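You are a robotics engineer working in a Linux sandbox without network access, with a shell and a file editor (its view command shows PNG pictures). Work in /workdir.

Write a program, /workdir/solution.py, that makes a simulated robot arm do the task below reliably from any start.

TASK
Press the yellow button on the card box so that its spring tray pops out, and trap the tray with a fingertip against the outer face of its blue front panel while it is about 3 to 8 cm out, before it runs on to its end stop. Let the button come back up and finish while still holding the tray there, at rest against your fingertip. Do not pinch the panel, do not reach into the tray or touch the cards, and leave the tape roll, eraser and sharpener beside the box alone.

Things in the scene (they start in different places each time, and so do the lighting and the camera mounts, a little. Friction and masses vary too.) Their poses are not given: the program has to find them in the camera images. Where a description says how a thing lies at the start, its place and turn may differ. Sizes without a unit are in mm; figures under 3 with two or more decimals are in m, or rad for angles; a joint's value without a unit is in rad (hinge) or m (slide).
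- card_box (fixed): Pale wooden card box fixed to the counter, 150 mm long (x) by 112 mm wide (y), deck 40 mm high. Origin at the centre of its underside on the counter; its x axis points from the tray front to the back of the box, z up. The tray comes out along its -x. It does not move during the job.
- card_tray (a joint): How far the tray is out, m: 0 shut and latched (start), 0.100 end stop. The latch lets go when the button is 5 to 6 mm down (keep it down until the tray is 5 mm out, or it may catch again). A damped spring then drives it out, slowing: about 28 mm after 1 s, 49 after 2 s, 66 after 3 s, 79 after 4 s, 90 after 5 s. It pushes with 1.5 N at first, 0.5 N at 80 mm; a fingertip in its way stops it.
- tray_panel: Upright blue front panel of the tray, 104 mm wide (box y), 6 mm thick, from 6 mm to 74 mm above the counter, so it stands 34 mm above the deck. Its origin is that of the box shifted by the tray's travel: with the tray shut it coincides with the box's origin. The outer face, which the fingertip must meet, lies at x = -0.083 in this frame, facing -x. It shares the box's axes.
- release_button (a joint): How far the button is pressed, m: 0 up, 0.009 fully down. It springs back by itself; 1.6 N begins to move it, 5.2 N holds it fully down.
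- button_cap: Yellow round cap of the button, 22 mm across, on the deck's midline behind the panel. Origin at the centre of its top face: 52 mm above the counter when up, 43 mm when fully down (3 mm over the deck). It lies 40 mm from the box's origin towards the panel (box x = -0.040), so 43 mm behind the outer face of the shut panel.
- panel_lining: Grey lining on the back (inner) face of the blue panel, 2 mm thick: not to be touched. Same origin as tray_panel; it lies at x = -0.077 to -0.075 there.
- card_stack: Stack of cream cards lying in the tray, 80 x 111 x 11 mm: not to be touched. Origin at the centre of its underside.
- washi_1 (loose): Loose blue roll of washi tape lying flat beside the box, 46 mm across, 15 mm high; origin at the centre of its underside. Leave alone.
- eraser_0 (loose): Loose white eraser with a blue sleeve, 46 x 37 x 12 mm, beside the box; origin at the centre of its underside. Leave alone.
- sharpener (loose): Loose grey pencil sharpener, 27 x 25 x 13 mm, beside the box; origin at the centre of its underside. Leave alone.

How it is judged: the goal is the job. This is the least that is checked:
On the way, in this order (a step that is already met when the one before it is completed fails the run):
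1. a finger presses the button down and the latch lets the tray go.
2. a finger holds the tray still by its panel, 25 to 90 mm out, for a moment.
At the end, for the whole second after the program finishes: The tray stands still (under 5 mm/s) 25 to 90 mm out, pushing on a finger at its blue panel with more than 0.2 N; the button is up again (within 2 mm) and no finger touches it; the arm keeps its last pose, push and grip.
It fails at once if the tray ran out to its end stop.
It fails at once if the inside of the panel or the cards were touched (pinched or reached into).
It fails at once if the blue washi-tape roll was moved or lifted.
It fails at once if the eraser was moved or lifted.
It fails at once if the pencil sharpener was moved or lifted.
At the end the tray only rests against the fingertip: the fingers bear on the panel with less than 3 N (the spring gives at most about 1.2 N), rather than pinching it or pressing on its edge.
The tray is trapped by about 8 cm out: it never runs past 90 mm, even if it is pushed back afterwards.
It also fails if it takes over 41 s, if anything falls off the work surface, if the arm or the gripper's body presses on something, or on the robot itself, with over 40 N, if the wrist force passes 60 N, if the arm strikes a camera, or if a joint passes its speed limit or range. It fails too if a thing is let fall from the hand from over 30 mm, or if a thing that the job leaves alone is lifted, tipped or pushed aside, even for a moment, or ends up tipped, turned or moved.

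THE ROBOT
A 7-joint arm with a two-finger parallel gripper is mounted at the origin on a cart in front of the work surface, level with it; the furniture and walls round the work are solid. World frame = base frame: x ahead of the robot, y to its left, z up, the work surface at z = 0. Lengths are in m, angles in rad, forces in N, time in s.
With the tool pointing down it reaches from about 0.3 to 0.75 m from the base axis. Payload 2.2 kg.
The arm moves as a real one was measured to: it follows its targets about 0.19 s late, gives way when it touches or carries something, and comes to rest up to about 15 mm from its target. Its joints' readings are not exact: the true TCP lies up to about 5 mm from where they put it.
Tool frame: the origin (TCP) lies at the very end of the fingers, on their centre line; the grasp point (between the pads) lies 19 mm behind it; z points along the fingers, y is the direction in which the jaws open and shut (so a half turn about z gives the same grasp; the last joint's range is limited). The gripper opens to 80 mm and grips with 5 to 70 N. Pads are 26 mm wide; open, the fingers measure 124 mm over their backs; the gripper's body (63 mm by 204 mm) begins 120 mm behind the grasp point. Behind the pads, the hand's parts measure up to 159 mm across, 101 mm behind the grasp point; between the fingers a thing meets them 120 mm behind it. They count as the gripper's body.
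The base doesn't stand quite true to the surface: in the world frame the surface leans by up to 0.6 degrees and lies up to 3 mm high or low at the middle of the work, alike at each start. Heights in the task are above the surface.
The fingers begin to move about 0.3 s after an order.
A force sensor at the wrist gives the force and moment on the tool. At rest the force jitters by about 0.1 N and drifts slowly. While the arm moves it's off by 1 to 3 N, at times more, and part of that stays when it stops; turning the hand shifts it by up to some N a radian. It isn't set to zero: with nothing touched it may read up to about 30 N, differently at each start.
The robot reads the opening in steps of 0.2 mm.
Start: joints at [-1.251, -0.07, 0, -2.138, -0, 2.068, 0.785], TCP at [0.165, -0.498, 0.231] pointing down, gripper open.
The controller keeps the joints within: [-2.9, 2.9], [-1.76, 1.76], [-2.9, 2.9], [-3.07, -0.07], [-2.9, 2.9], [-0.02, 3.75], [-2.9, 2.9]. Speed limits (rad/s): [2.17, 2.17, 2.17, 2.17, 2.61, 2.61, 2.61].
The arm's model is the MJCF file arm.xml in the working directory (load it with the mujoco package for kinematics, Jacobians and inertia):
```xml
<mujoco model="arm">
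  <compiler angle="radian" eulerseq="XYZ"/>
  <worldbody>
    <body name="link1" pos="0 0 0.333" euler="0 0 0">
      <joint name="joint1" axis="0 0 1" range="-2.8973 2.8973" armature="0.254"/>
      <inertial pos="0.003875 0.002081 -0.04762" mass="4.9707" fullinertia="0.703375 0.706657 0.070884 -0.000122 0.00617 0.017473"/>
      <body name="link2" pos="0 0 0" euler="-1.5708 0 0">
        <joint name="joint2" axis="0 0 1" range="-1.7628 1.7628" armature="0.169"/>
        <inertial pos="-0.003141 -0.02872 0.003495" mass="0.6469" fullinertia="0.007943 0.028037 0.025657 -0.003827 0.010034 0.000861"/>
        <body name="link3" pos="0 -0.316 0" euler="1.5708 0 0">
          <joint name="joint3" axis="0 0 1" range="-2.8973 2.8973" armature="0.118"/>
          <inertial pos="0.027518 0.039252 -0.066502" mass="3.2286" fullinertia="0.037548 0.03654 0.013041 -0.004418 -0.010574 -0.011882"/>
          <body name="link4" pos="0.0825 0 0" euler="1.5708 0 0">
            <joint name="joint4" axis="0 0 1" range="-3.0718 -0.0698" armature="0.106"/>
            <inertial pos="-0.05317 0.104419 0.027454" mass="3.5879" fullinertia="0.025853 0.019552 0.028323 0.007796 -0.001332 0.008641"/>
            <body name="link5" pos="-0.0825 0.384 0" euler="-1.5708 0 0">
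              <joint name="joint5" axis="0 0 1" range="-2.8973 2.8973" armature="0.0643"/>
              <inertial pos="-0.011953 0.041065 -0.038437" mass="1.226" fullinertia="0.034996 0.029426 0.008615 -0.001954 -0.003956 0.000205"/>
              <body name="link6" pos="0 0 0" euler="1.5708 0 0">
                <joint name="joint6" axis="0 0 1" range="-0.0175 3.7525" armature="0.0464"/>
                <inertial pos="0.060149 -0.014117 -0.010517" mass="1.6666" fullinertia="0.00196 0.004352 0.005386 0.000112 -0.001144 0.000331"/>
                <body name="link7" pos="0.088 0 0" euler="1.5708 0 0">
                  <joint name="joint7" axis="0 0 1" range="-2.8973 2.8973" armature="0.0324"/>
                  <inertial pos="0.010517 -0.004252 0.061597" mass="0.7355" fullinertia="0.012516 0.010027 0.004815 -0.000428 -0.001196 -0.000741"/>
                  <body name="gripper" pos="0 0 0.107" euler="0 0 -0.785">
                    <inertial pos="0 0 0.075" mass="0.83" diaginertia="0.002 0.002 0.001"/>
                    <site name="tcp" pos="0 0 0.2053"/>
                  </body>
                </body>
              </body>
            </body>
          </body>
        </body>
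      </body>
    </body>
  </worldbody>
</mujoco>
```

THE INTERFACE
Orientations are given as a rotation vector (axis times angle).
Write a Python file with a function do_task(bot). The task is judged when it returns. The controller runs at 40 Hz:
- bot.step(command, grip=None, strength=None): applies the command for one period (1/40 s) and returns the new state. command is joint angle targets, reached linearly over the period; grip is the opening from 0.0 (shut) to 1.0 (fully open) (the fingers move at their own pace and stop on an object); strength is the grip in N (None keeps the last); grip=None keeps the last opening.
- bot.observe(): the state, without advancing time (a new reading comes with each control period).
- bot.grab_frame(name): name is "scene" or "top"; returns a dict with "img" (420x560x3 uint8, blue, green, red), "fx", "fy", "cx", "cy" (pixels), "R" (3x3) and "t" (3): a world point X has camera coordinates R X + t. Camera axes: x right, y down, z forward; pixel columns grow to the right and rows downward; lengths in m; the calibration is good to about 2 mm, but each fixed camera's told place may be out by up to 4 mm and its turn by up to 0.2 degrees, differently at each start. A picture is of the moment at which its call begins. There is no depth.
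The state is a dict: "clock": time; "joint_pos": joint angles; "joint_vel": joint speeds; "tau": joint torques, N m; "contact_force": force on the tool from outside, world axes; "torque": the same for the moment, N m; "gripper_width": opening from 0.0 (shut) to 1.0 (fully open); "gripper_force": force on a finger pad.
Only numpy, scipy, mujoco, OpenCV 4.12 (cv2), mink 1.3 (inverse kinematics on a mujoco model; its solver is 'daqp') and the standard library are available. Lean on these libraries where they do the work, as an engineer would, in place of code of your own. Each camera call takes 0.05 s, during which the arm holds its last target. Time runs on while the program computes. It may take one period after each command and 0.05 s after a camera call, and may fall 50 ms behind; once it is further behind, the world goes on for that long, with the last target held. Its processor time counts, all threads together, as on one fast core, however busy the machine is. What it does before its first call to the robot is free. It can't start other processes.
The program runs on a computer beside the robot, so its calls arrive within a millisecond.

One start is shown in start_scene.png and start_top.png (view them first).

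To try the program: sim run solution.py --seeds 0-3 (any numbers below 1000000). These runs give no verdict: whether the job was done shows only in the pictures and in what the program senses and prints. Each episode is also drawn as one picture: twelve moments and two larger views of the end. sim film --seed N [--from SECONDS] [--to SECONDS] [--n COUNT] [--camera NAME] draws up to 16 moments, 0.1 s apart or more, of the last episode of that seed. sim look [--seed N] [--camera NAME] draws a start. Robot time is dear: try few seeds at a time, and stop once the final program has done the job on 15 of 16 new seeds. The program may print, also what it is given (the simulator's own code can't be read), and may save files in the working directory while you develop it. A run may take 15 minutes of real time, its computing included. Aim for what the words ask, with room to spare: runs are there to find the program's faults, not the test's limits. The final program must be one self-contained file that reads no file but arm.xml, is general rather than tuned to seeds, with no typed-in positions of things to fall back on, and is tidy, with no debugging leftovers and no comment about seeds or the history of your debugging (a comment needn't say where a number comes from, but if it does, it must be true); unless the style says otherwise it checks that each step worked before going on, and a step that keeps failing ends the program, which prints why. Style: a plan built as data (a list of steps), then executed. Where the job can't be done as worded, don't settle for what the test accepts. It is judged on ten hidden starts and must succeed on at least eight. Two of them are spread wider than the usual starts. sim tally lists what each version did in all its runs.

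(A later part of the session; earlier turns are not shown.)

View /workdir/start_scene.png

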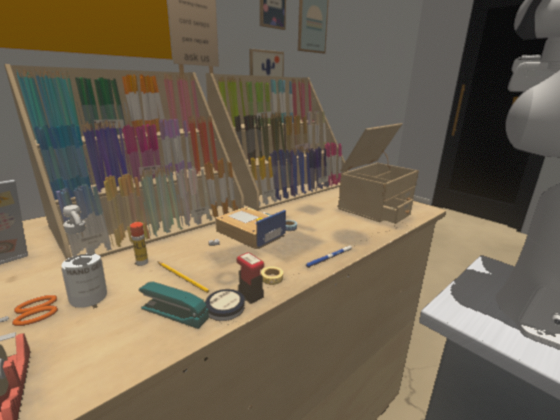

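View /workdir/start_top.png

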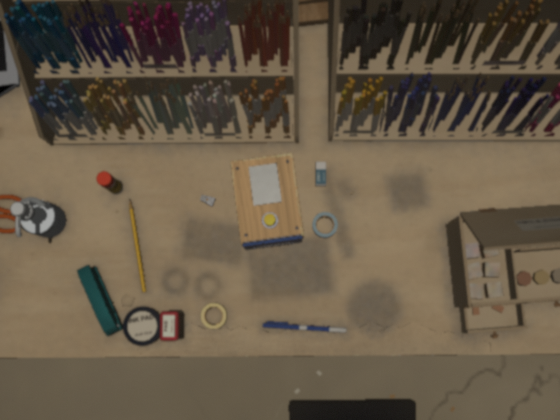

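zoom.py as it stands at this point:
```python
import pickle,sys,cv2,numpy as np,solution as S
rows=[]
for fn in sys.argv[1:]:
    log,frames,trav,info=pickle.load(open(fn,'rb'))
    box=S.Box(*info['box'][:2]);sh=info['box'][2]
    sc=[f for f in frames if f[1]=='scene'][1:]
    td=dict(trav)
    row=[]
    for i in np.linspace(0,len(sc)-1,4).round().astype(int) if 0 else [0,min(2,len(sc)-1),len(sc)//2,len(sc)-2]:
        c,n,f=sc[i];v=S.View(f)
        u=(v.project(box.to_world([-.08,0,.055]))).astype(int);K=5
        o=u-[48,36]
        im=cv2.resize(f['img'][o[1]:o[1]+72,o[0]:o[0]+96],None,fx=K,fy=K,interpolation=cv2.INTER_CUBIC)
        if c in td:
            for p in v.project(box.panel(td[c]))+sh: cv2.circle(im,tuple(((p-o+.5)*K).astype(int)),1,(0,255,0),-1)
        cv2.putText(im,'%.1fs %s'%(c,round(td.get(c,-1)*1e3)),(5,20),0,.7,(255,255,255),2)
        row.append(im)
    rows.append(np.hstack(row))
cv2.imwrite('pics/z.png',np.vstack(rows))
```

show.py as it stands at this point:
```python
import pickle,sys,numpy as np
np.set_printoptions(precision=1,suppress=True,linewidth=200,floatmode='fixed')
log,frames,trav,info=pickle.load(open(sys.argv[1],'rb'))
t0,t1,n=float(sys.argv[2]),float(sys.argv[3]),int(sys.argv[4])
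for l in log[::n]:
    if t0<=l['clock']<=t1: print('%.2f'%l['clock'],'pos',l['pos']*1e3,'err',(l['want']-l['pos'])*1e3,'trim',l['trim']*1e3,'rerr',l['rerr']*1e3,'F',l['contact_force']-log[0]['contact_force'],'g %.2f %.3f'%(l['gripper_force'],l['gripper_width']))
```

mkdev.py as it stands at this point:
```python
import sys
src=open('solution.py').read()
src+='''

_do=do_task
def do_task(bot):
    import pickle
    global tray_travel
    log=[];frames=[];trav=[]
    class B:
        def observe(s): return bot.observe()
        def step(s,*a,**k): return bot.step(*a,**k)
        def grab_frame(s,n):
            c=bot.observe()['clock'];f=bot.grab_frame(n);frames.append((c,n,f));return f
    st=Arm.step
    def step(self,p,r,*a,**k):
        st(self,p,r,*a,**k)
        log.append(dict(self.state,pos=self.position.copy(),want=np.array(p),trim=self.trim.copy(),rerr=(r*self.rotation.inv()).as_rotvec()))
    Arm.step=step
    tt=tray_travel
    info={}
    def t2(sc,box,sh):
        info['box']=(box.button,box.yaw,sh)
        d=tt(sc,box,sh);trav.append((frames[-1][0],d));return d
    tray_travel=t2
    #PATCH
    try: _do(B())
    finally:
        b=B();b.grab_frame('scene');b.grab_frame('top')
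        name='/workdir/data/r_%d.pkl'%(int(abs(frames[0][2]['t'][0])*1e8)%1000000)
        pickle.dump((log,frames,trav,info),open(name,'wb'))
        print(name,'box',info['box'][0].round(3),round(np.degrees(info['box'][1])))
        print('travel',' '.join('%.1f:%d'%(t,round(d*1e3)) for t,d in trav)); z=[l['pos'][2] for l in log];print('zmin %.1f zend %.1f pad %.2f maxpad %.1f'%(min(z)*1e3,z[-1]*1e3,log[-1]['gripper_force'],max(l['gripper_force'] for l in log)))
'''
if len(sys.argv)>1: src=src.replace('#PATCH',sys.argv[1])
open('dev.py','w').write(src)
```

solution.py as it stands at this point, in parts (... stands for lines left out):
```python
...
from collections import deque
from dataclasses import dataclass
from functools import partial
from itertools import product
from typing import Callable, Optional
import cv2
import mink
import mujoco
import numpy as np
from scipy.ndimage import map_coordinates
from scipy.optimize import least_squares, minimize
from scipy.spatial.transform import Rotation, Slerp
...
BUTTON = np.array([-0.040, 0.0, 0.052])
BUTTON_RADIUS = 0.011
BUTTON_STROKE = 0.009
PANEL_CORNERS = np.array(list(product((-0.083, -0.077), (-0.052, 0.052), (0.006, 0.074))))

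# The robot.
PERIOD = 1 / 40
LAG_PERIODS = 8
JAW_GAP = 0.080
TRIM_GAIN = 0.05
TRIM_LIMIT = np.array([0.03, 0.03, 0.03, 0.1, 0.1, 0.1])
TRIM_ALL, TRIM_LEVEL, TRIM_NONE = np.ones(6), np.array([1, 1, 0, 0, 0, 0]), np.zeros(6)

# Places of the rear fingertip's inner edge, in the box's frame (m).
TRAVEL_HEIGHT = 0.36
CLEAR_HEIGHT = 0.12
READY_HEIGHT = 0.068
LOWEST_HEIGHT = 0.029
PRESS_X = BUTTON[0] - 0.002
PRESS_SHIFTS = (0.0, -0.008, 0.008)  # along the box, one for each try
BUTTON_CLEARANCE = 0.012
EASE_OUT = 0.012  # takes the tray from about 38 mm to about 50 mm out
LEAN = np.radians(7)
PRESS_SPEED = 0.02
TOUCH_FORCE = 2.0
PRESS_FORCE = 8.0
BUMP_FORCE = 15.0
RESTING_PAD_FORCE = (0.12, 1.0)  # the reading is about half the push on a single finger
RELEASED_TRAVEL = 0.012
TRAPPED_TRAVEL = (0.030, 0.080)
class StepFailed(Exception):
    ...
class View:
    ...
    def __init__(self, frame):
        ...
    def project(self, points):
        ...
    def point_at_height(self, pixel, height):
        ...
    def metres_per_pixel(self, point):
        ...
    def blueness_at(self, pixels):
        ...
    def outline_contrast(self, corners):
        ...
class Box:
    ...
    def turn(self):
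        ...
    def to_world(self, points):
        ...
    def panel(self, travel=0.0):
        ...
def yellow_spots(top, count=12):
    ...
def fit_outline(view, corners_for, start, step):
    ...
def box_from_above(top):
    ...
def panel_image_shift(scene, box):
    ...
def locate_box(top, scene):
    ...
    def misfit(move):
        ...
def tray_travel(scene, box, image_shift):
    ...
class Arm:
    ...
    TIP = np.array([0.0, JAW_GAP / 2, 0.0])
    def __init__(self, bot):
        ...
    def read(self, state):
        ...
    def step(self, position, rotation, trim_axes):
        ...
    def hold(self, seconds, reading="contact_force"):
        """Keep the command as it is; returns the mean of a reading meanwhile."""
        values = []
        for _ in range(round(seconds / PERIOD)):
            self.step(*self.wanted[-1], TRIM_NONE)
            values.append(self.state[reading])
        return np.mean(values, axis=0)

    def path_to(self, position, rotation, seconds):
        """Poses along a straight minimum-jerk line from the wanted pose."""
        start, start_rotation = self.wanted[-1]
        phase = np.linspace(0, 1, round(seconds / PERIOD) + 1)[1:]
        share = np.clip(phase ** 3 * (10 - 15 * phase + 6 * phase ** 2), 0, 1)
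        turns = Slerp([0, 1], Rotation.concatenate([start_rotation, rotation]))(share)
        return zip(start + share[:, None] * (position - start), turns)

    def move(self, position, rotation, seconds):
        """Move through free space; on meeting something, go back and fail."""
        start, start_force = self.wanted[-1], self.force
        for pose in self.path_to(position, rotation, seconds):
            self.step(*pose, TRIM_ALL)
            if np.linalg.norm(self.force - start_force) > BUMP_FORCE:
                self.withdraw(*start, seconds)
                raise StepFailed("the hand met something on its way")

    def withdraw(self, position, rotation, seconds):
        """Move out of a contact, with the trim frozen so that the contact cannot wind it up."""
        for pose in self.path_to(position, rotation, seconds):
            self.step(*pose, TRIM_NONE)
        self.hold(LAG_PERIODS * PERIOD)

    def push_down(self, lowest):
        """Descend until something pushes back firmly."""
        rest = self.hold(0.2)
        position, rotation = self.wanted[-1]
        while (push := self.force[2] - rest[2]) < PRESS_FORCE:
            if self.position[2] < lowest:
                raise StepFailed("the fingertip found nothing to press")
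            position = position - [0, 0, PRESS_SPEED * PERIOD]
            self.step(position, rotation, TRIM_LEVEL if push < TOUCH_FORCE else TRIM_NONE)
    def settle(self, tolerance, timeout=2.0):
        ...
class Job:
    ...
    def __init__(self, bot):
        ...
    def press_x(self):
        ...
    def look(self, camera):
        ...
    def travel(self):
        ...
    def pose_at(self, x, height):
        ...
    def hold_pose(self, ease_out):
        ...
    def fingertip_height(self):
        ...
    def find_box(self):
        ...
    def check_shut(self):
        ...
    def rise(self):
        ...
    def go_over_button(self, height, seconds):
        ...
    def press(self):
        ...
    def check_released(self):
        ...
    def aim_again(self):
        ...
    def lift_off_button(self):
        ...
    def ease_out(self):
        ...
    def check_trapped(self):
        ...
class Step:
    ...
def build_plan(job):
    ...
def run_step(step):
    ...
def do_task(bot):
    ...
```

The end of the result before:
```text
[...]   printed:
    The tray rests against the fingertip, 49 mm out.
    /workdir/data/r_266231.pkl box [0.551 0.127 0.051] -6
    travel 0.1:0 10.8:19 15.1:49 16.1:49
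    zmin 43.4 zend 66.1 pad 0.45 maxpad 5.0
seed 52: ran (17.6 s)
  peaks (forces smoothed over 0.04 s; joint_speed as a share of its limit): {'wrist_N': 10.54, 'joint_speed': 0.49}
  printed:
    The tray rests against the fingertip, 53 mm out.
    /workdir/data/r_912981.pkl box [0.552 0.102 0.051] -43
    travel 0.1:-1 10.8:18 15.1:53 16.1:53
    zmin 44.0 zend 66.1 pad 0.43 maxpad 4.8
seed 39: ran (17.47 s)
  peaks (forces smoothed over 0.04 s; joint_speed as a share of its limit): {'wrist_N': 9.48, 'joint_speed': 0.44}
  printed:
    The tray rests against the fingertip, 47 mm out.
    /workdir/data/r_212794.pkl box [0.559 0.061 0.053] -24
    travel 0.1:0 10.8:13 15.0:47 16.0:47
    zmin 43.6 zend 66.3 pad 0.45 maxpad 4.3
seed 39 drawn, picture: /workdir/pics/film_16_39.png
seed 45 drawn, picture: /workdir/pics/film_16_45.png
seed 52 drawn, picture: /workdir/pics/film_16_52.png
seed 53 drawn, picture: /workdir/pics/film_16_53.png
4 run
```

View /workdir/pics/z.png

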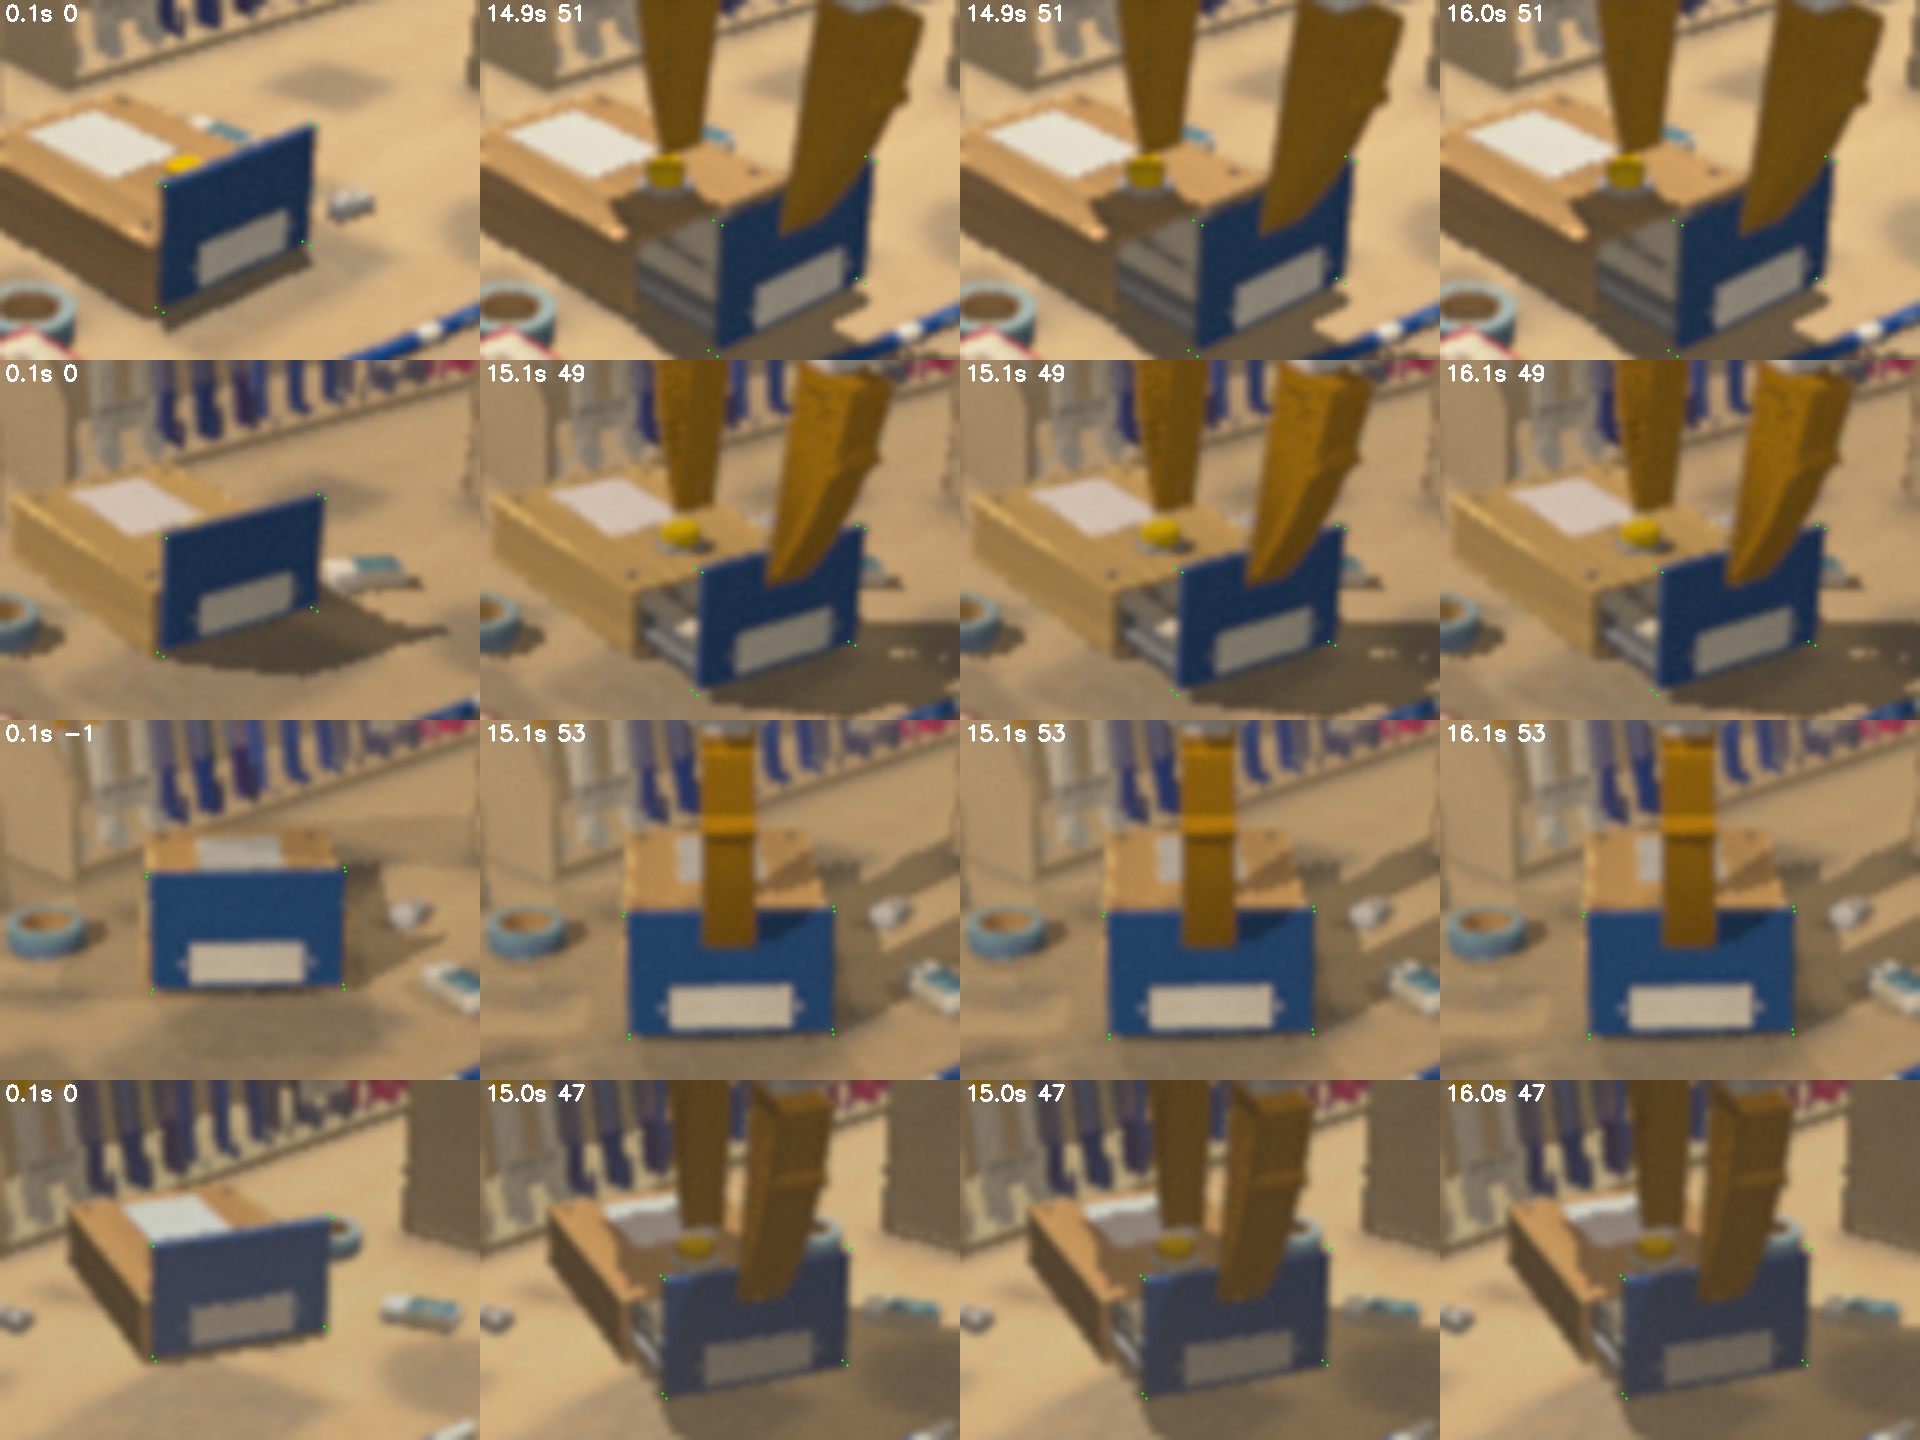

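```bash
cd /workdir; sim run dev.py --seeds 60,59,46 | tee out.txt; python zoom.py $(grep -o 'data/r_[0-9]*.pkl' out.txt)
```

View /workdir/pics/z.png

```text
seed 60: ran (16.89 s, 0.07 s of it while the program computed)
  peaks (forces smoothed over 0.04 s; joint_speed as a share of its limit): {'wrist_N': 20.19, 'joint_speed': 0.74}
  printed:
    Try 1 of 2 to cross to the box failed: the hand met something on its way.
    Try 2 of 2 to cross to the box failed: the hand met something on its way.
    Stopped: could not cross to the box.
    /workdir/data/r_785681.pkl box [0.541 0.086 0.052] 46
    travel 0.2:0
    zmin 229.6 zend 325.5 pad 0.00 maxpad 14.6
seed 59: ran (17.65 s)
  peaks (forces smoothed over 0.04 s; joint_speed as a share of its limit): {'wrist_N': 11.23, 'joint_speed': 0.65}
  printed:
    The tray rests against the fingertip, 55 mm out.
    /workdir/data/r_451489.pkl box [0.559 0.289 0.052] -19
    travel 0.1:0 10.9:21 15.2:55 16.2:55
    zmin 44.8 zend 66.8 pad 0.42 maxpad 5.1
seed 46: ran (16.65 s)
  peaks (forces smoothed over 0.04 s; joint_speed as a share of its limit): {'wrist_N': 25.87, 'joint_speed': 0.75}
  printed:
    Try 1 of 2 to cross to the box failed: the hand met something on its way.
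    Try 2 of 2 to cross to the box failed: the hand met something on its way.
    Stopped: could not cross to the box.
    /workdir/data/r_67528.pkl box [0.5   0.037 0.051] 26
    travel 0.1:0
    zmin 229.6 zend 325.8 pad 0.00 maxpad 14.8
seed 46 drawn, picture: /workdir/pics/film_19_46.png
seed 59 drawn, picture: /workdir/pics/film_19_59.png
seed 60 drawn, picture: /workdir/pics/film_19_60.png
3 run
```

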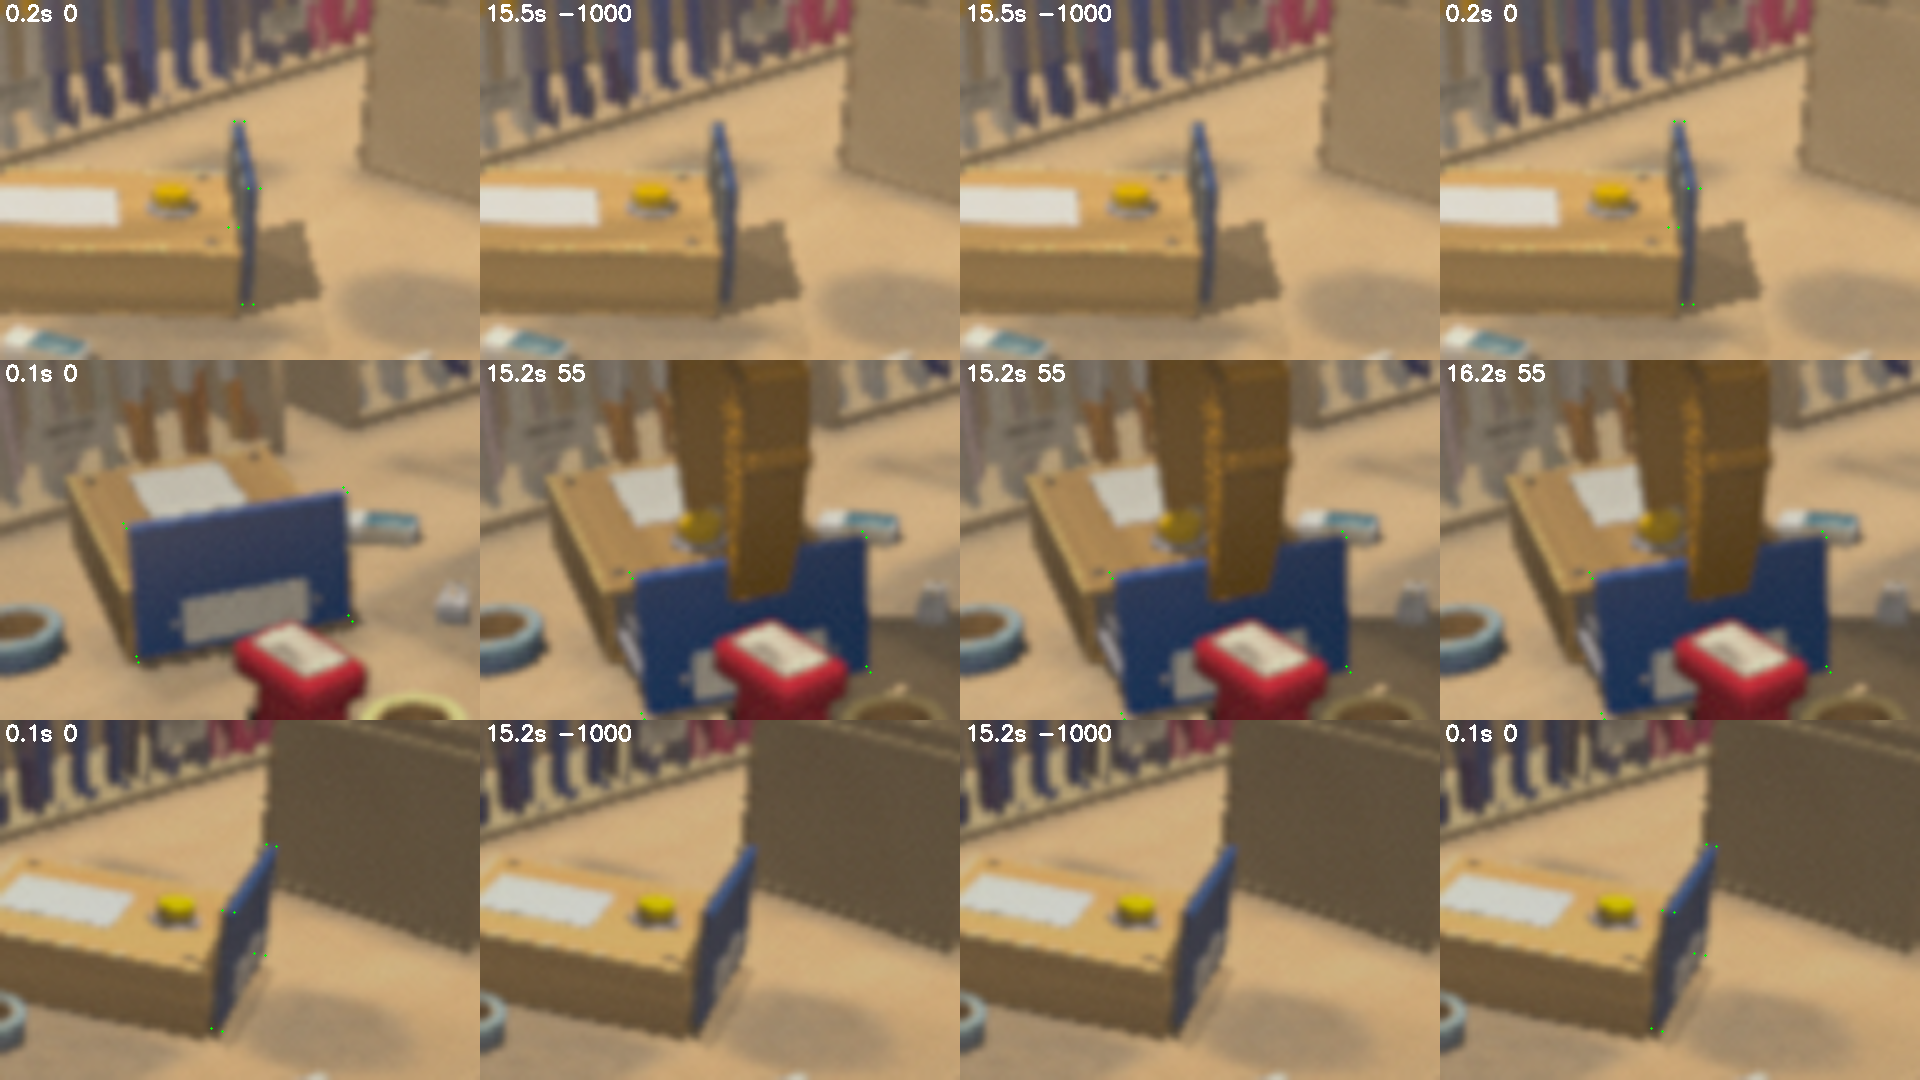

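```bash
cd /workdir; python show.py data/r_67528.pkl 1 6 6; python - <<'E'
import pickle,numpy as np
np.set_printoptions(precision=2,suppress=True)
log=pickle.load(open('/workdir/data/r_67528.pkl','rb'))[0]
for l in log[40:200:10]: print(round(l['clock'],2),l['joint_pos'])
E
```

View /workdir/pics/film_19_46.png

```text
1.07 pos [ 127.1 -511.1  322.3] err [-0.2  0.7 27.0] trim [-0.5  1.6 10.0  0.7  0.2 -0.0] rerr [ 6.5  2.1 -0.0] F [-0.4 -0.5  0.9] g 0.00 0.999
1.23 pos [ 126.6 -509.6  349.7] err [ 0.2 -0.7  9.0] trim [-0.6  1.7  9.8  3.2  1.1 -0.0] rerr [10.0  3.3 -0.0] F [ 0.2 -0.0  0.4] g 0.00 0.999
1.38 pos [ 126.4 -509.0  363.1] err [ 0.4 -1.3 -3.1] trim [-0.5  1.4  8.6  6.2  2.1 -0.0] rerr [ 9.7  3.2 -0.0] F [0.2 0.1 0.6] g 0.00 0.999
1.52 pos [ 126.1 -508.1  365.4] err [ 0.7 -2.2 -5.4] trim [-0.3  0.9  6.9  8.9  2.9 -0.0] rerr [ 7.0  2.3 -0.1] F [ 0.3 -0.3  0.3] g 0.00 0.999
1.68 pos [ 126.1 -508.1  363.3] err [ 1.4 -1.3 -3.3] trim [-0.1  0.2  5.5 10.4  3.5 -0.0] rerr [ 2.9  1.0 -5.1] F [ 0.7 -0.1 -0.1] g 0.00 0.999
1.82 pos [ 126.2 -508.2  360.7] err [ 3.9  2.5 -0.7] trim [ 0.2 -0.4  4.9 10.6  3.5 -0.2] rerr [ -0.6  -0.0 -25.5] F [ 0.3  0.3 -0.0] g 0.00 0.999
1.98 pos [ 127.0 -507.3  359.6] err [8.5 9.7 0.3] trim [ 0.7 -0.6  4.9  9.8  3.3 -1.7] rerr [ -0.1   0.4 -55.4] F [ 0.3 -0.4  0.1] g 0.00 0.999
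2.12 pos [ 132.2 -502.9  359.4] err [12.3 18.6  0.5] trim [ 1.4 -0.1  5.0  9.0  3.0 -3.7] rerr [  1.2   1.0 -89.4] F [-0.4  0.1 -0.3] g 0.00 0.999
2.27 pos [ 142.6 -493.9  359.1] err [14.8 28.5  0.8] trim [ 1.9  1.4  5.2  7.7  2.5 -6.1] rerr [   0.7    0.6 -127.4] F [ 0.1 -0.7  0.5] g 0.00 0.999
2.42 pos [ 157.0 -478.5  359.6] err [17.2 37.8  0.2] trim [ 1.6  3.9  5.4  5.7  1.4 -9.0] rerr [   1.3   -0.8 -166.6] F [ 0.4 -1.1 -0.6] g 0.00 0.999
2.58 pos [ 173.9 -454.7  360.6] err [20.8 44.1 -0.8] trim [  0.9   6.8   5.4   3.7  -0.6 -12.8] rerr [   4.4   -3.7 -204.3] F [ 0.1 -2.0  0.7] g 0.00 0.999
2.73 pos [ 193.8 -423.2  361.5] err [24.6 47.4 -1.9] trim [  0.1   9.4   5.0   2.5  -3.7 -17.3] rerr [   8.7   -4.8 -238.7] F [-0.1 -1.1  0.2] g 0.00 0.999
2.88 pos [ 219.5 -384.5  362.2] err [25.4 47.5 -2.6] trim [ -1.0  11.1   4.4   1.7  -6.0 -23.2] rerr [   9.7    4.2 -270.5] F [ 1.1 -0.5 -0.4] g 0.00 0.999
3.02 pos [ 246.4 -341.9  363.4] err [26.8 46.7 -4.0] trim [ -2.8  11.2   3.5   0.1  -5.3 -30.9] rerr [   9.0   16.4 -293.6] F [ 0.7 -0.0  1.3] g 0.00 0.999
3.17 pos [ 272.2 -298.3  365.5] err [30.5 46.4 -6.2] trim [ -4.4  10.4   2.1  -2.5  -1.5 -39.1] rerr [   7.0   26.0 -304.6] F [ 0.6 -0.4 -0.3] g 0.00 0.999
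3.33 pos [ 299.2 -253.2  367.1] err [33.4 45.2 -7.8] trim [ -5.2   9.0   0.0  -6.4   4.3 -47.0] rerr [   3.0   29.3 -305.7] F [ 1.0  0.3 -0.3] g 0.00 0.999
3.48 pos [ 327.6 -207.0  367.2] err [34.2 41.9 -8.0] trim [ -5.4   6.9  -2.3 -11.7  10.0 -54.1] rerr [  -3.1   25.8 -298.1] F [ 0.8 -0.0  0.8] g 0.00 0.999
3.62 pos [ 355.3 -161.1  366.5] err [34.3 37.0 -7.5] trim [ -5.2   4.1  -4.6 -18.7  14.0 -60.3] rerr [ -12.3   21.5 -287.6] F [ 2.9  1.3 -0.2] g 0.00 0.999
3.77 pos [ 366.4 -129.8  369.7] err [ 48.8  43.3 -10.8] trim [ -3.2   1.4  -7.1 -29.9  18.3 -72.5] rerr [ -33.6   34.7 -320.6] F [ 2.8  1.5 -0.1] g 0.00 0.999
3.92 pos [ 359.2 -124.7  373.9] err [ 78.7  71.5 -15.1] trim [   6.3    4.9  -11.0  -46.9   26.8 -100.0] rerr [ -49.4   44.6 -337.2] F [2.1 0.7 1.5] g 0.00 0.999
4.08 pos [ 341.4 -122.1  378.1] err [115.7  97.2 -19.3] trim [  27.0   18.9  -15.9  -67.8   35.5 -100.0] rerr [ -61.7   37.7 -306.9] F [ 1.1 -1.7  0.3] g 0.00 0.999
4.22 pos [ 326.1 -100.1  389.7] err [146.6  98.1 -31.0] trim [  30.0   30.0  -22.9  -89.0   42.7 -100.0] rerr [ -45.8   29.7 -264.3] F [ 1.0 -2.3 -1.3] g 0.00 0.999
4.38 pos [322.7 -56.5 410.0] err [161.5  71.5 -51.3] trim [  30.0   30.0  -30.0  -99.3   46.4 -100.0] rerr [   1.3   -1.9 -216.6] F [-0.4 -1.6  0.4] g 0.00 0.999
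4.53 pos [339.6  -3.3 430.1] err [152.4  29.7 -71.5] trim [  30.0   30.0  -30.0  -95.1   41.3 -100.0] rerr [  40.1  -29.0 -151.3] F [-0.7 -0.2  2.7] g 0.00 0.999
4.67 pos [366.5  41.1 432.6] err [129.9  -8.2 -74.0] trim [  30.0   28.3  -30.0  -81.5   30.7 -100.0] rerr [ 75.5 -60.2 -56.6] F [ -5.0 -22.4   2.6] g 11.38 0.997
4.83 pos [368.2  41.6 431.5] err [128.0  -9.1 -72.9] trim [  30.0   28.3  -30.0  -81.5   30.7 -100.0] rerr [ 124.1 -120.0   -1.3] F [ 10.0 -22.5   6.7] g 11.23 0.999
4.97 pos [368.4  38.5 431.3] err [126.0  -8.6 -72.7] trim [  30.0   28.3  -30.0  -81.5   30.7 -100.0] rerr [ 124.5 -124.9   28.3] F [ 10.0 -23.9   6.9] g 11.26 0.999
5.12 pos [368.7  35.6 431.3] err [121.3 -12.1 -72.7] trim [  30.0   28.3  -30.0  -81.5   30.7 -100.0] rerr [ 124.2 -124.1   71.7] F [ 10.2 -24.2   7.2] g 11.23 0.999
5.28 pos [370.1  34.2 431.2] err [112.2 -22.2 -72.5] trim [  30.0   28.3  -30.0  -81.5   30.7 -100.0] rerr [ 123.2 -121.7  119.5] F [ -1.7 -20.5   6.3] g 10.47 0.999
5.42 pos [373.4  31.7 430.9] err [ 97.4 -36.6 -72.2] trim [  30.0   28.3  -30.0  -81.5   30.7 -100.0] rerr [ 121.0 -118.7  170.2] F [-11.2 -15.9   5.8] g 8.68 0.997
5.58 pos [380.0  27.7 430.2] err [ 75.4 -55.2 -71.4] trim [  30.0   28.3  -30.0  -81.5   30.7 -100.0] rerr [ 115.7 -113.9  213.4] F [ -8.7 -16.7   4.7] g 8.56 0.997
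5.72 pos [390.1  18.3 428.4] err [ 46.1 -74.0 -69.5] trim [  30.0   28.3  -30.0  -81.5   30.7 -100.0] rerr [  94.1 -106.4  242.0] F [-1.4 -1.7  1.3] g 1.47 0.999
5.88 pos [402.3 -14.8 423.0] err [ 11.3 -74.1 -64.0] trim [  30.0   28.3  -30.0  -81.5   30.7 -100.0] rerr [ 47.4 -97.3 269.9] F [ 0.7 -0.1 -0.3] g 0.00 0.999
1.18 [-1.25 -0.13 -0.   -1.92 -0.    1.8   0.78]
1.43 [-1.25 -0.13 -0.   -1.87  0.    1.74  0.79]
1.68 [-1.25 -0.13  0.   -1.86  0.    1.74  0.79]
1.93 [-1.25 -0.12 -0.   -1.86 -0.    1.74  0.79]
2.17 [-1.23 -0.12  0.   -1.86  0.    1.73  0.88]
2.42 [-1.18 -0.13  0.   -1.87 -0.    1.72  1.07]
2.67 [-1.1  -0.18  0.01 -1.92  0.    1.7   1.39]
2.92 [-1.15 -0.25  0.14 -1.98  0.06  1.69  1.76]
3.17 [-1.37 -0.36  0.41 -2.05  0.21  1.67  2.14]
3.42 [-1.58 -0.54  0.65 -2.12  0.41  1.6   2.52]
3.67 [-1.72 -0.78  0.79 -2.16  0.64  1.47  2.86]
3.92 [-2.04 -1.13  0.8  -2.17  0.88  1.16  2.9 ]
4.17 [-2.36 -1.48  0.65 -2.19  0.97  0.78  2.89]
4.42 [-2.62 -1.72  0.33 -2.09  0.88  0.4   2.89]
4.67 [-2.84 -1.76  0.02 -1.85  0.77  0.07  2.89]
4.92 [-2.87 -1.76 -0.02 -1.78  0.72  0.07  2.89]
```

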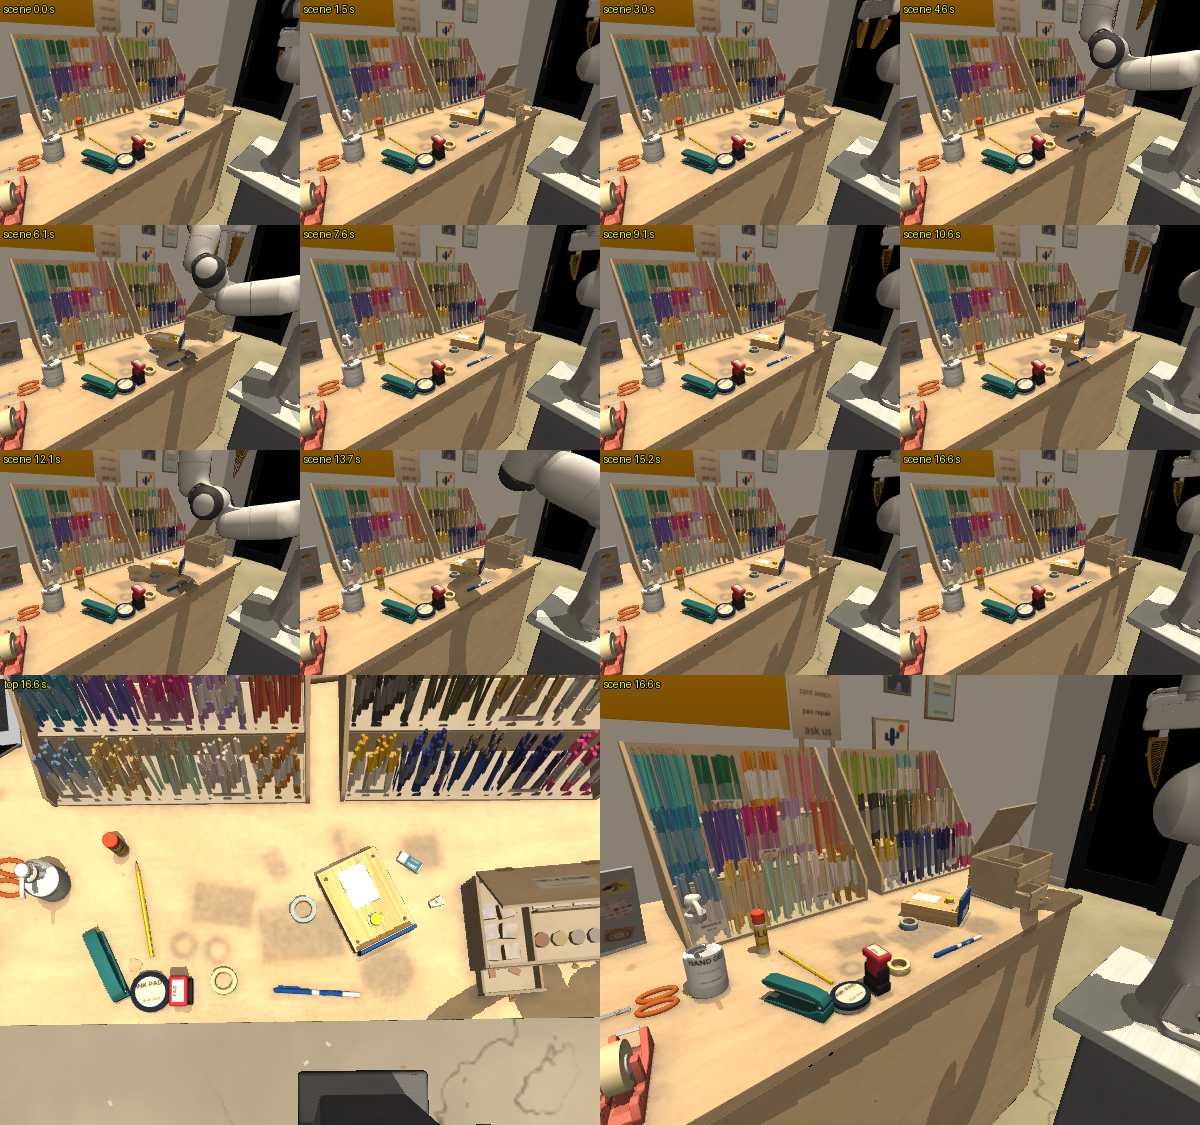

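```bash
cd /workdir; python - <<'E'
s=open('solution.py').read()
a=s.index('    def path_to'); b=s.index('    def withdraw')
s=s[:a]+'''    def path_to(self, position, rotation, seconds):
        """Poses along a minimum-jerk path from the wanted pose.

        The path swings about the base axis and carries the hand round with it, so
        that the last joint turns no further than it must and stays within its range.
        """
        start, start_rotation = self.wanted[-1]
        phase = np.linspace(0, 1, round(seconds / PERIOD) + 1)[1:]
        share = np.clip(phase ** 3 * (10 - 15 * phase + 6 * phase ** 2), 0, 1)
        swing = np.arctan2(position[1], position[0]) - np.arctan2(start[1], start[0])
        unswing = Rotation.from_euler("z", -swing)
        places = start + share[:, None] * (unswing.apply(position) - start)
        turns = Slerp([0, 1], Rotation.concatenate([start_rotation, unswing * rotation]))(share)
        swings = Rotation.from_euler("z", swing * share[:, None])
        return zip(swings.apply(places), swings * turns)

    def move(self, position, rotation, seconds):
        """Move through free space; on meeting something or straying, go back and fail."""
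        start, start_force = self.wanted[-1], self.force
        for pose in self.path_to(position, rotation, seconds):
            self.step(*pose, TRIM_ALL)
            bumped = np.linalg.norm(self.force - start_force) > BUMP_FORCE
            if bumped or np.linalg.norm(self.position - self.wanted[0][0]) > STRAY_LIMIT:
                self.withdraw(*start, seconds)
                raise StepFailed("the hand met something" if bumped else "the hand strayed from its path")

'''+s[b:]
s=s.replace("JAW_GAP = 0.080\n","JAW_GAP = 0.080\nSTRAY_LIMIT = 0.05\n")
open('solution.py','w').write(s)
E
cat > kin.py <<'E'
import numpy as np,solution as S,itertools
np.set_printoptions(precision=2,suppress=True)
class Bot:
    def __init__(s): s.Q=[np.array([-1.251,-.07,0,-2.138,0,2.068,.785])]*8
    def observe(s): return dict(joint_pos=s.Q[-8],contact_force=np.zeros(3))
    def step(s,q,grip): s.Q.append(q.copy());return s.observe()
A=[];V=[]
for x,y,yaw in itertools.product((.44,.64),(-.02,.36),(-65,0,65)):
    b=Bot();j=S.Job(b);j.box=S.Box(np.array([x,y,.052]),np.radians(yaw))
    for st in S.build_plan(j)[1:5]: assert S.run_step(st)
    Q=np.array(b.Q);A.append(Q);V.append(abs(np.diff(Q,axis=0)).max(0)*40)
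A=np.vstack(A);print(A.min(0),A.max(0),np.max(V,0))
E
python kin.py && python mkdev.py && sim run dev.py --seeds 60,46 | tee out.txt; python zoom.py $(grep -o 'data/r_[0-9]*.pkl' out.txt); python show.py data/r_785681.pkl 1 6 12
```

View /workdir/pics/z.png

```text
Try 1 of 2 to cross to the box failed: the fingertip rests 15 mm from its target.
Try 2 of 2 to cross to the box failed: the fingertip rests 20 mm from its target.
1.14 pos [ 127.1 -511.1  322.3] err [-0.2  0.7 27.0] trim [-0.5  1.6 10.0  0.7  0.2 -0.0] rerr [ 6.5  2.1 -0.0] F [-0.1  1.0 -0.0] g 0.00 0.999
1.44 pos [ 126.4 -509.0  363.1] err [ 0.4 -1.3 -3.1] trim [-0.5  1.4  8.6  6.2  2.1 -0.0] rerr [ 9.7  3.2 -0.0] F [0.3 0.1 0.2] g 0.00 0.999
1.74 pos [ 126.1 -508.1  363.3] err [ 1.5 -1.3 -3.3] trim [-0.1  0.2  5.5 10.4  3.5 -0.0] rerr [ 2.9  1.0 -4.5] F [-0.1 -0.1  0.4] g 0.00 0.999
2.04 pos [ 127.4 -507.2  359.8] err [ 9.1 10.8  0.2] trim [ 0.7 -0.6  4.9  9.8  3.3 -1.6] rerr [ -0.7   0.9 -49.5] F [-0.7 -0.4 -0.0] g 0.00 0.999
2.34 pos [ 145.1 -493.0  359.4] err [15.6 31.6  0.6] trim [ 1.7  1.9  5.1  7.2  2.8 -6.0] rerr [  -1.8    2.2 -112.9] F [-0.4 -1.1  0.4] g 0.00 0.999
2.64 pos [ 180.0 -448.3  360.7] err [22.1 46.5 -0.7] trim [  0.1   7.6   5.3   2.3   0.7 -12.1] rerr [   0.7    0.7 -180.4] F [-1.0 -0.8  0.6] g 0.00 0.999
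2.94 pos [ 227.5 -372.9  362.5] err [30.3 51.3 -2.6] trim [ -2.0  11.4   4.2  -0.0  -4.3 -21.4] rerr [   9.5    1.4 -237.7] F [-2.2 -1.6 -1.4] g 0.00 0.999
3.24 pos [ 287.9 -278.6  363.8] err [34.1 49.7 -4.0] trim [ -4.8  10.3   2.4  -2.2  -3.1 -35.6] rerr [   6.9   20.7 -270.2] F [-0.4  0.9 -0.4] g 0.00 0.999
3.54 pos [ 348.5 -181.6  365.5] err [39.0 47.2 -5.7] trim [ -5.7   6.5  -0.6  -8.5   5.5 -49.3] rerr [   0.4   24.6 -262.2] F [-1.6 -1.5  0.7] g 0.00 0.999
3.84 pos [399.7 -91.8 367.2] err [47.0 42.8 -7.5] trim [ -3.4   1.3  -4.1 -21.9  13.8 -63.0] rerr [ -33.8   36.9 -266.8] F [-0.6  2.2  0.2] g 0.00 0.999
4.14 pos [400.0 -76.5 376.0] err [ 93.4  94.6 -16.4] trim [  18.7   13.9  -11.2  -61.3   35.8 -100.0] rerr [ -65.9   47.9 -285.3] F [-1.7 -0.0 -1.8] g 0.00 0.999
4.44 pos [375.1 -37.7 394.0] err [148.3  99.2 -34.3] trim [  30.0   30.0  -24.9 -100.0   48.3 -100.0] rerr [ -20.3    0.4 -226.2] F [-2.8 -0.5 -0.6] g 0.00 0.999
4.74 pos [382.1  49.9 426.9] err [154.8  31.1 -67.2] trim [  30.0   30.0  -30.0  -86.7   29.1 -100.0] rerr [  53.9  -54.0 -114.2] F [-1.6  2.0  0.8] g 0.00 0.999
5.04 pos [392.5  46.4 428.7] err [144.7  35.0 -69.1] trim [  30.0   30.0  -30.0  -78.1   20.7 -100.0] rerr [ 140.9 -100.2   12.4] F [  6.2 -15.1   1.8] g 9.32 0.999
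5.34 pos [393.4  42.8 428.7] err [133.9  24.3 -69.1] trim [  30.0   30.0  -30.0  -78.1   20.7 -100.0] rerr [140.6 -98.4  80.4] F [  2.4 -16.2   3.0] g 9.12 0.999
5.64 pos [402.6  34.6 428.4] err [ 99.0  -4.5 -68.8] trim [  30.0   30.0  -30.0  -78.1   20.7 -100.0] rerr [140.0 -85.9 158.8] F [ -4.2 -16.5   3.6] g 8.22 0.997
5.94 pos [422.2  18.2 424.1] err [ 36.8 -49.5 -64.4] trim [  30.0   30.0  -30.0  -78.1   20.7 -100.0] rerr [ 98.4 -76.1 233.5] F [-1.7  0.8 -0.1] g 0.62 0.999
Traceback (most recent call last):
  File "/workdir/kin.py", line 10, in <module>
    for st in S.build_plan(j)[1:5]: assert S.run_step(st)
                                           ~~~~~~~~~~^^^^
AssertionError
```

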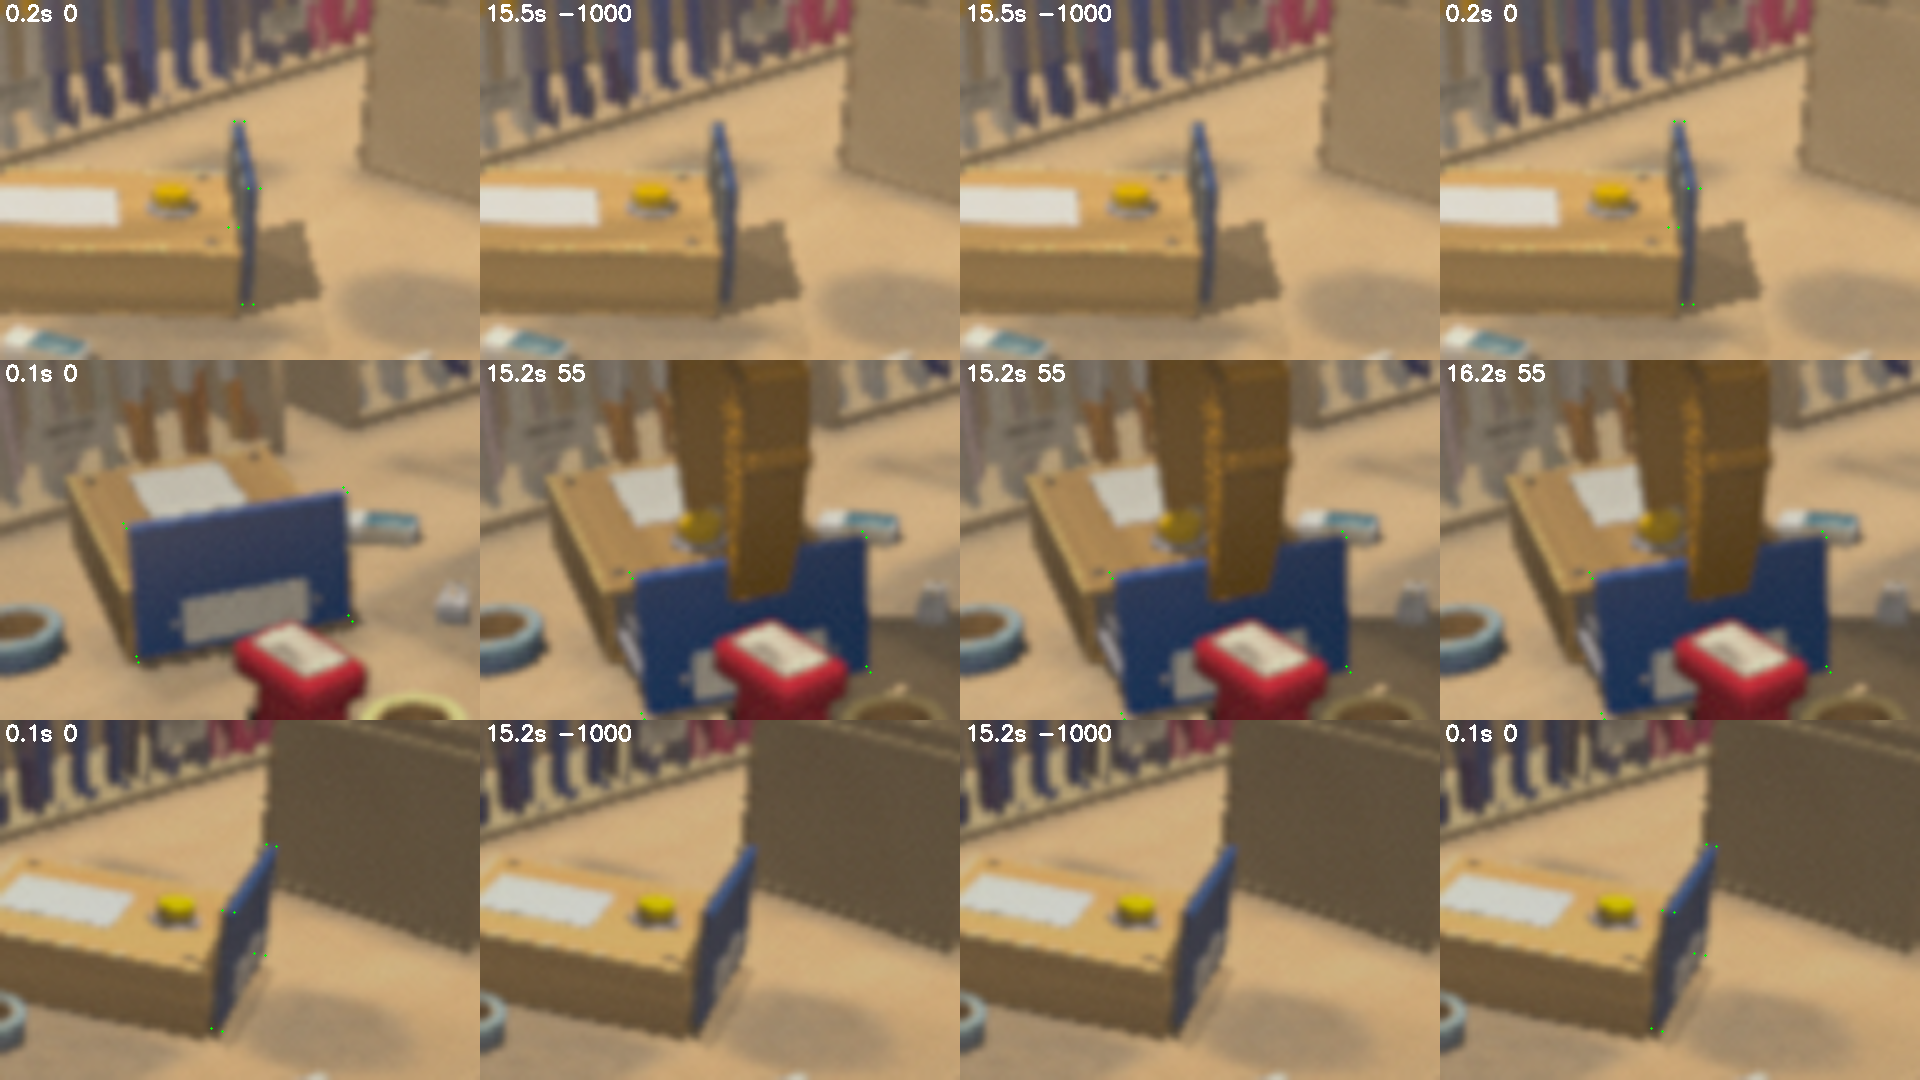

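```bash
cd /workdir; sed -i 's/    for st in S.build_plan(j)\[1:5\]: assert S.run_step(st)/    ok=all(S.run_step(st) for st in S.build_plan(j)[1:5]);Q=np.array(b.Q);print(x,y,yaw,ok,Q.min(0),Q.max(0))/; s/(.44,.64),(-.02,.36)/(.44,.61,.64),(-.02,.33)/' kin.py; python kin.py
```

```text
0.44 -0.02 -65 True [-1.25 -0.47 -0.   -2.69 -0.23  1.74  0.5 ] [ 0.12 -0.07  0.   -1.86  0.    2.62  0.79]
0.44 -0.02 0 True [-1.25 -0.63 -0.   -2.84 -0.03  1.74 -0.85] [-0.05 -0.07  0.   -1.86  0.02  2.76  0.79]
0.44 -0.02 65 True [-1.25 -0.49 -0.15 -2.66 -0.    1.74 -2.3 ] [-0.18 -0.07  0.   -1.86  0.23  2.6   0.79]
0.44 0.33 -65 True [-1.25 -0.12 -0.   -2.14 -0.17  1.68  0.79] [ 0.78  0.29  0.   -1.7   0.    2.38  1.23]
0.44 0.33 0 True [-1.25 -0.23 -0.   -2.43 -0.16  1.74 -0.03] [ 0.74  0.11  0.   -1.86  0.    2.63  0.79]
0.44 0.33 65 True [-1.25 -0.28 -0.   -2.46 -0.01  1.74 -1.45] [ 0.59  0.1   0.   -1.86  0.14  2.66  0.79]
0.61 -0.02 -65 True [-1.25 -0.12 -0.   -2.14 -0.18  1.74  0.46] [ 0.09  0.32  0.   -1.69  0.    2.46  0.79]
0.61 -0.02 0 True [-1.25 -0.14 -0.   -2.29 -0.03  1.74 -0.83] [-0.04  0.22  0.   -1.86  0.01  2.63  0.79]
0.61 -0.02 65 True [-1.25 -0.18 -0.31 -2.14 -0.    1.74 -2.2 ] [-0.14  0.33  0.   -1.67  0.18  2.45  0.79]
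0.61 0.33 -65 True [-1.25 -0.12 -0.   -2.14 -0.15  1.48  0.79] [ 0.61  0.65  0.   -0.94  0.    2.18  1.03]
0.61 0.33 0 True [-1.25 -0.12 -0.   -2.14 -0.1   1.74 -0.22] [ 0.55  0.45  0.   -1.5   0.    2.47  0.79]
0.61 0.33 65 True [-1.25 -0.12 -0.   -2.14 -0.01  1.74 -1.58] [ 0.43  0.46  0.   -1.46  0.12  2.45  0.79]
0.64 -0.02 -65 True [-1.25 -0.12 -0.   -2.14 -0.17  1.74  0.45] [ 0.08  0.39  0.   -1.56  0.    2.42  0.79]
0.64 -0.02 0 True [-1.25 -0.12 -0.   -2.18 -0.03  1.74 -0.83] [-0.03  0.29  0.   -1.78  0.01  2.59  0.79]
0.64 -0.02 65 True [-1.25 -0.15 -0.34 -2.14 -0.    1.74 -2.18] [-0.13  0.41  0.   -1.54  0.17  2.41  0.79]
Try 1 of 2 to come down over the panel failed: the fingertip rests 58 mm from its target.
Try 2 of 2 to come down over the panel failed: the hand strayed from its path.
0.64 0.33 -65 False [-1.25 -0.12 -0.   -2.14 -0.13  1.16  0.79] [ 0.59  1.4   0.   -0.07  0.    2.07  0.92]
0.64 0.33 0 True [-1.25 -0.12 -0.   -2.14 -0.09  1.74 -0.25] [ 0.53  0.51  0.   -1.36  0.    2.43  0.79]
0.64 0.33 65 True [-1.25 -0.12 -0.   -2.14 -0.01  1.74 -1.59] [ 0.41  0.53  0.   -1.31  0.12  2.4   0.79]
[-1.25 -0.63 -0.34 -2.84 -0.23  1.16 -2.3 ] [ 0.78  1.4   0.   -0.07  0.23  2.76  1.23] [1.43 0.96 1.5  1.5  0.47 0.72 1.5 ]
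```

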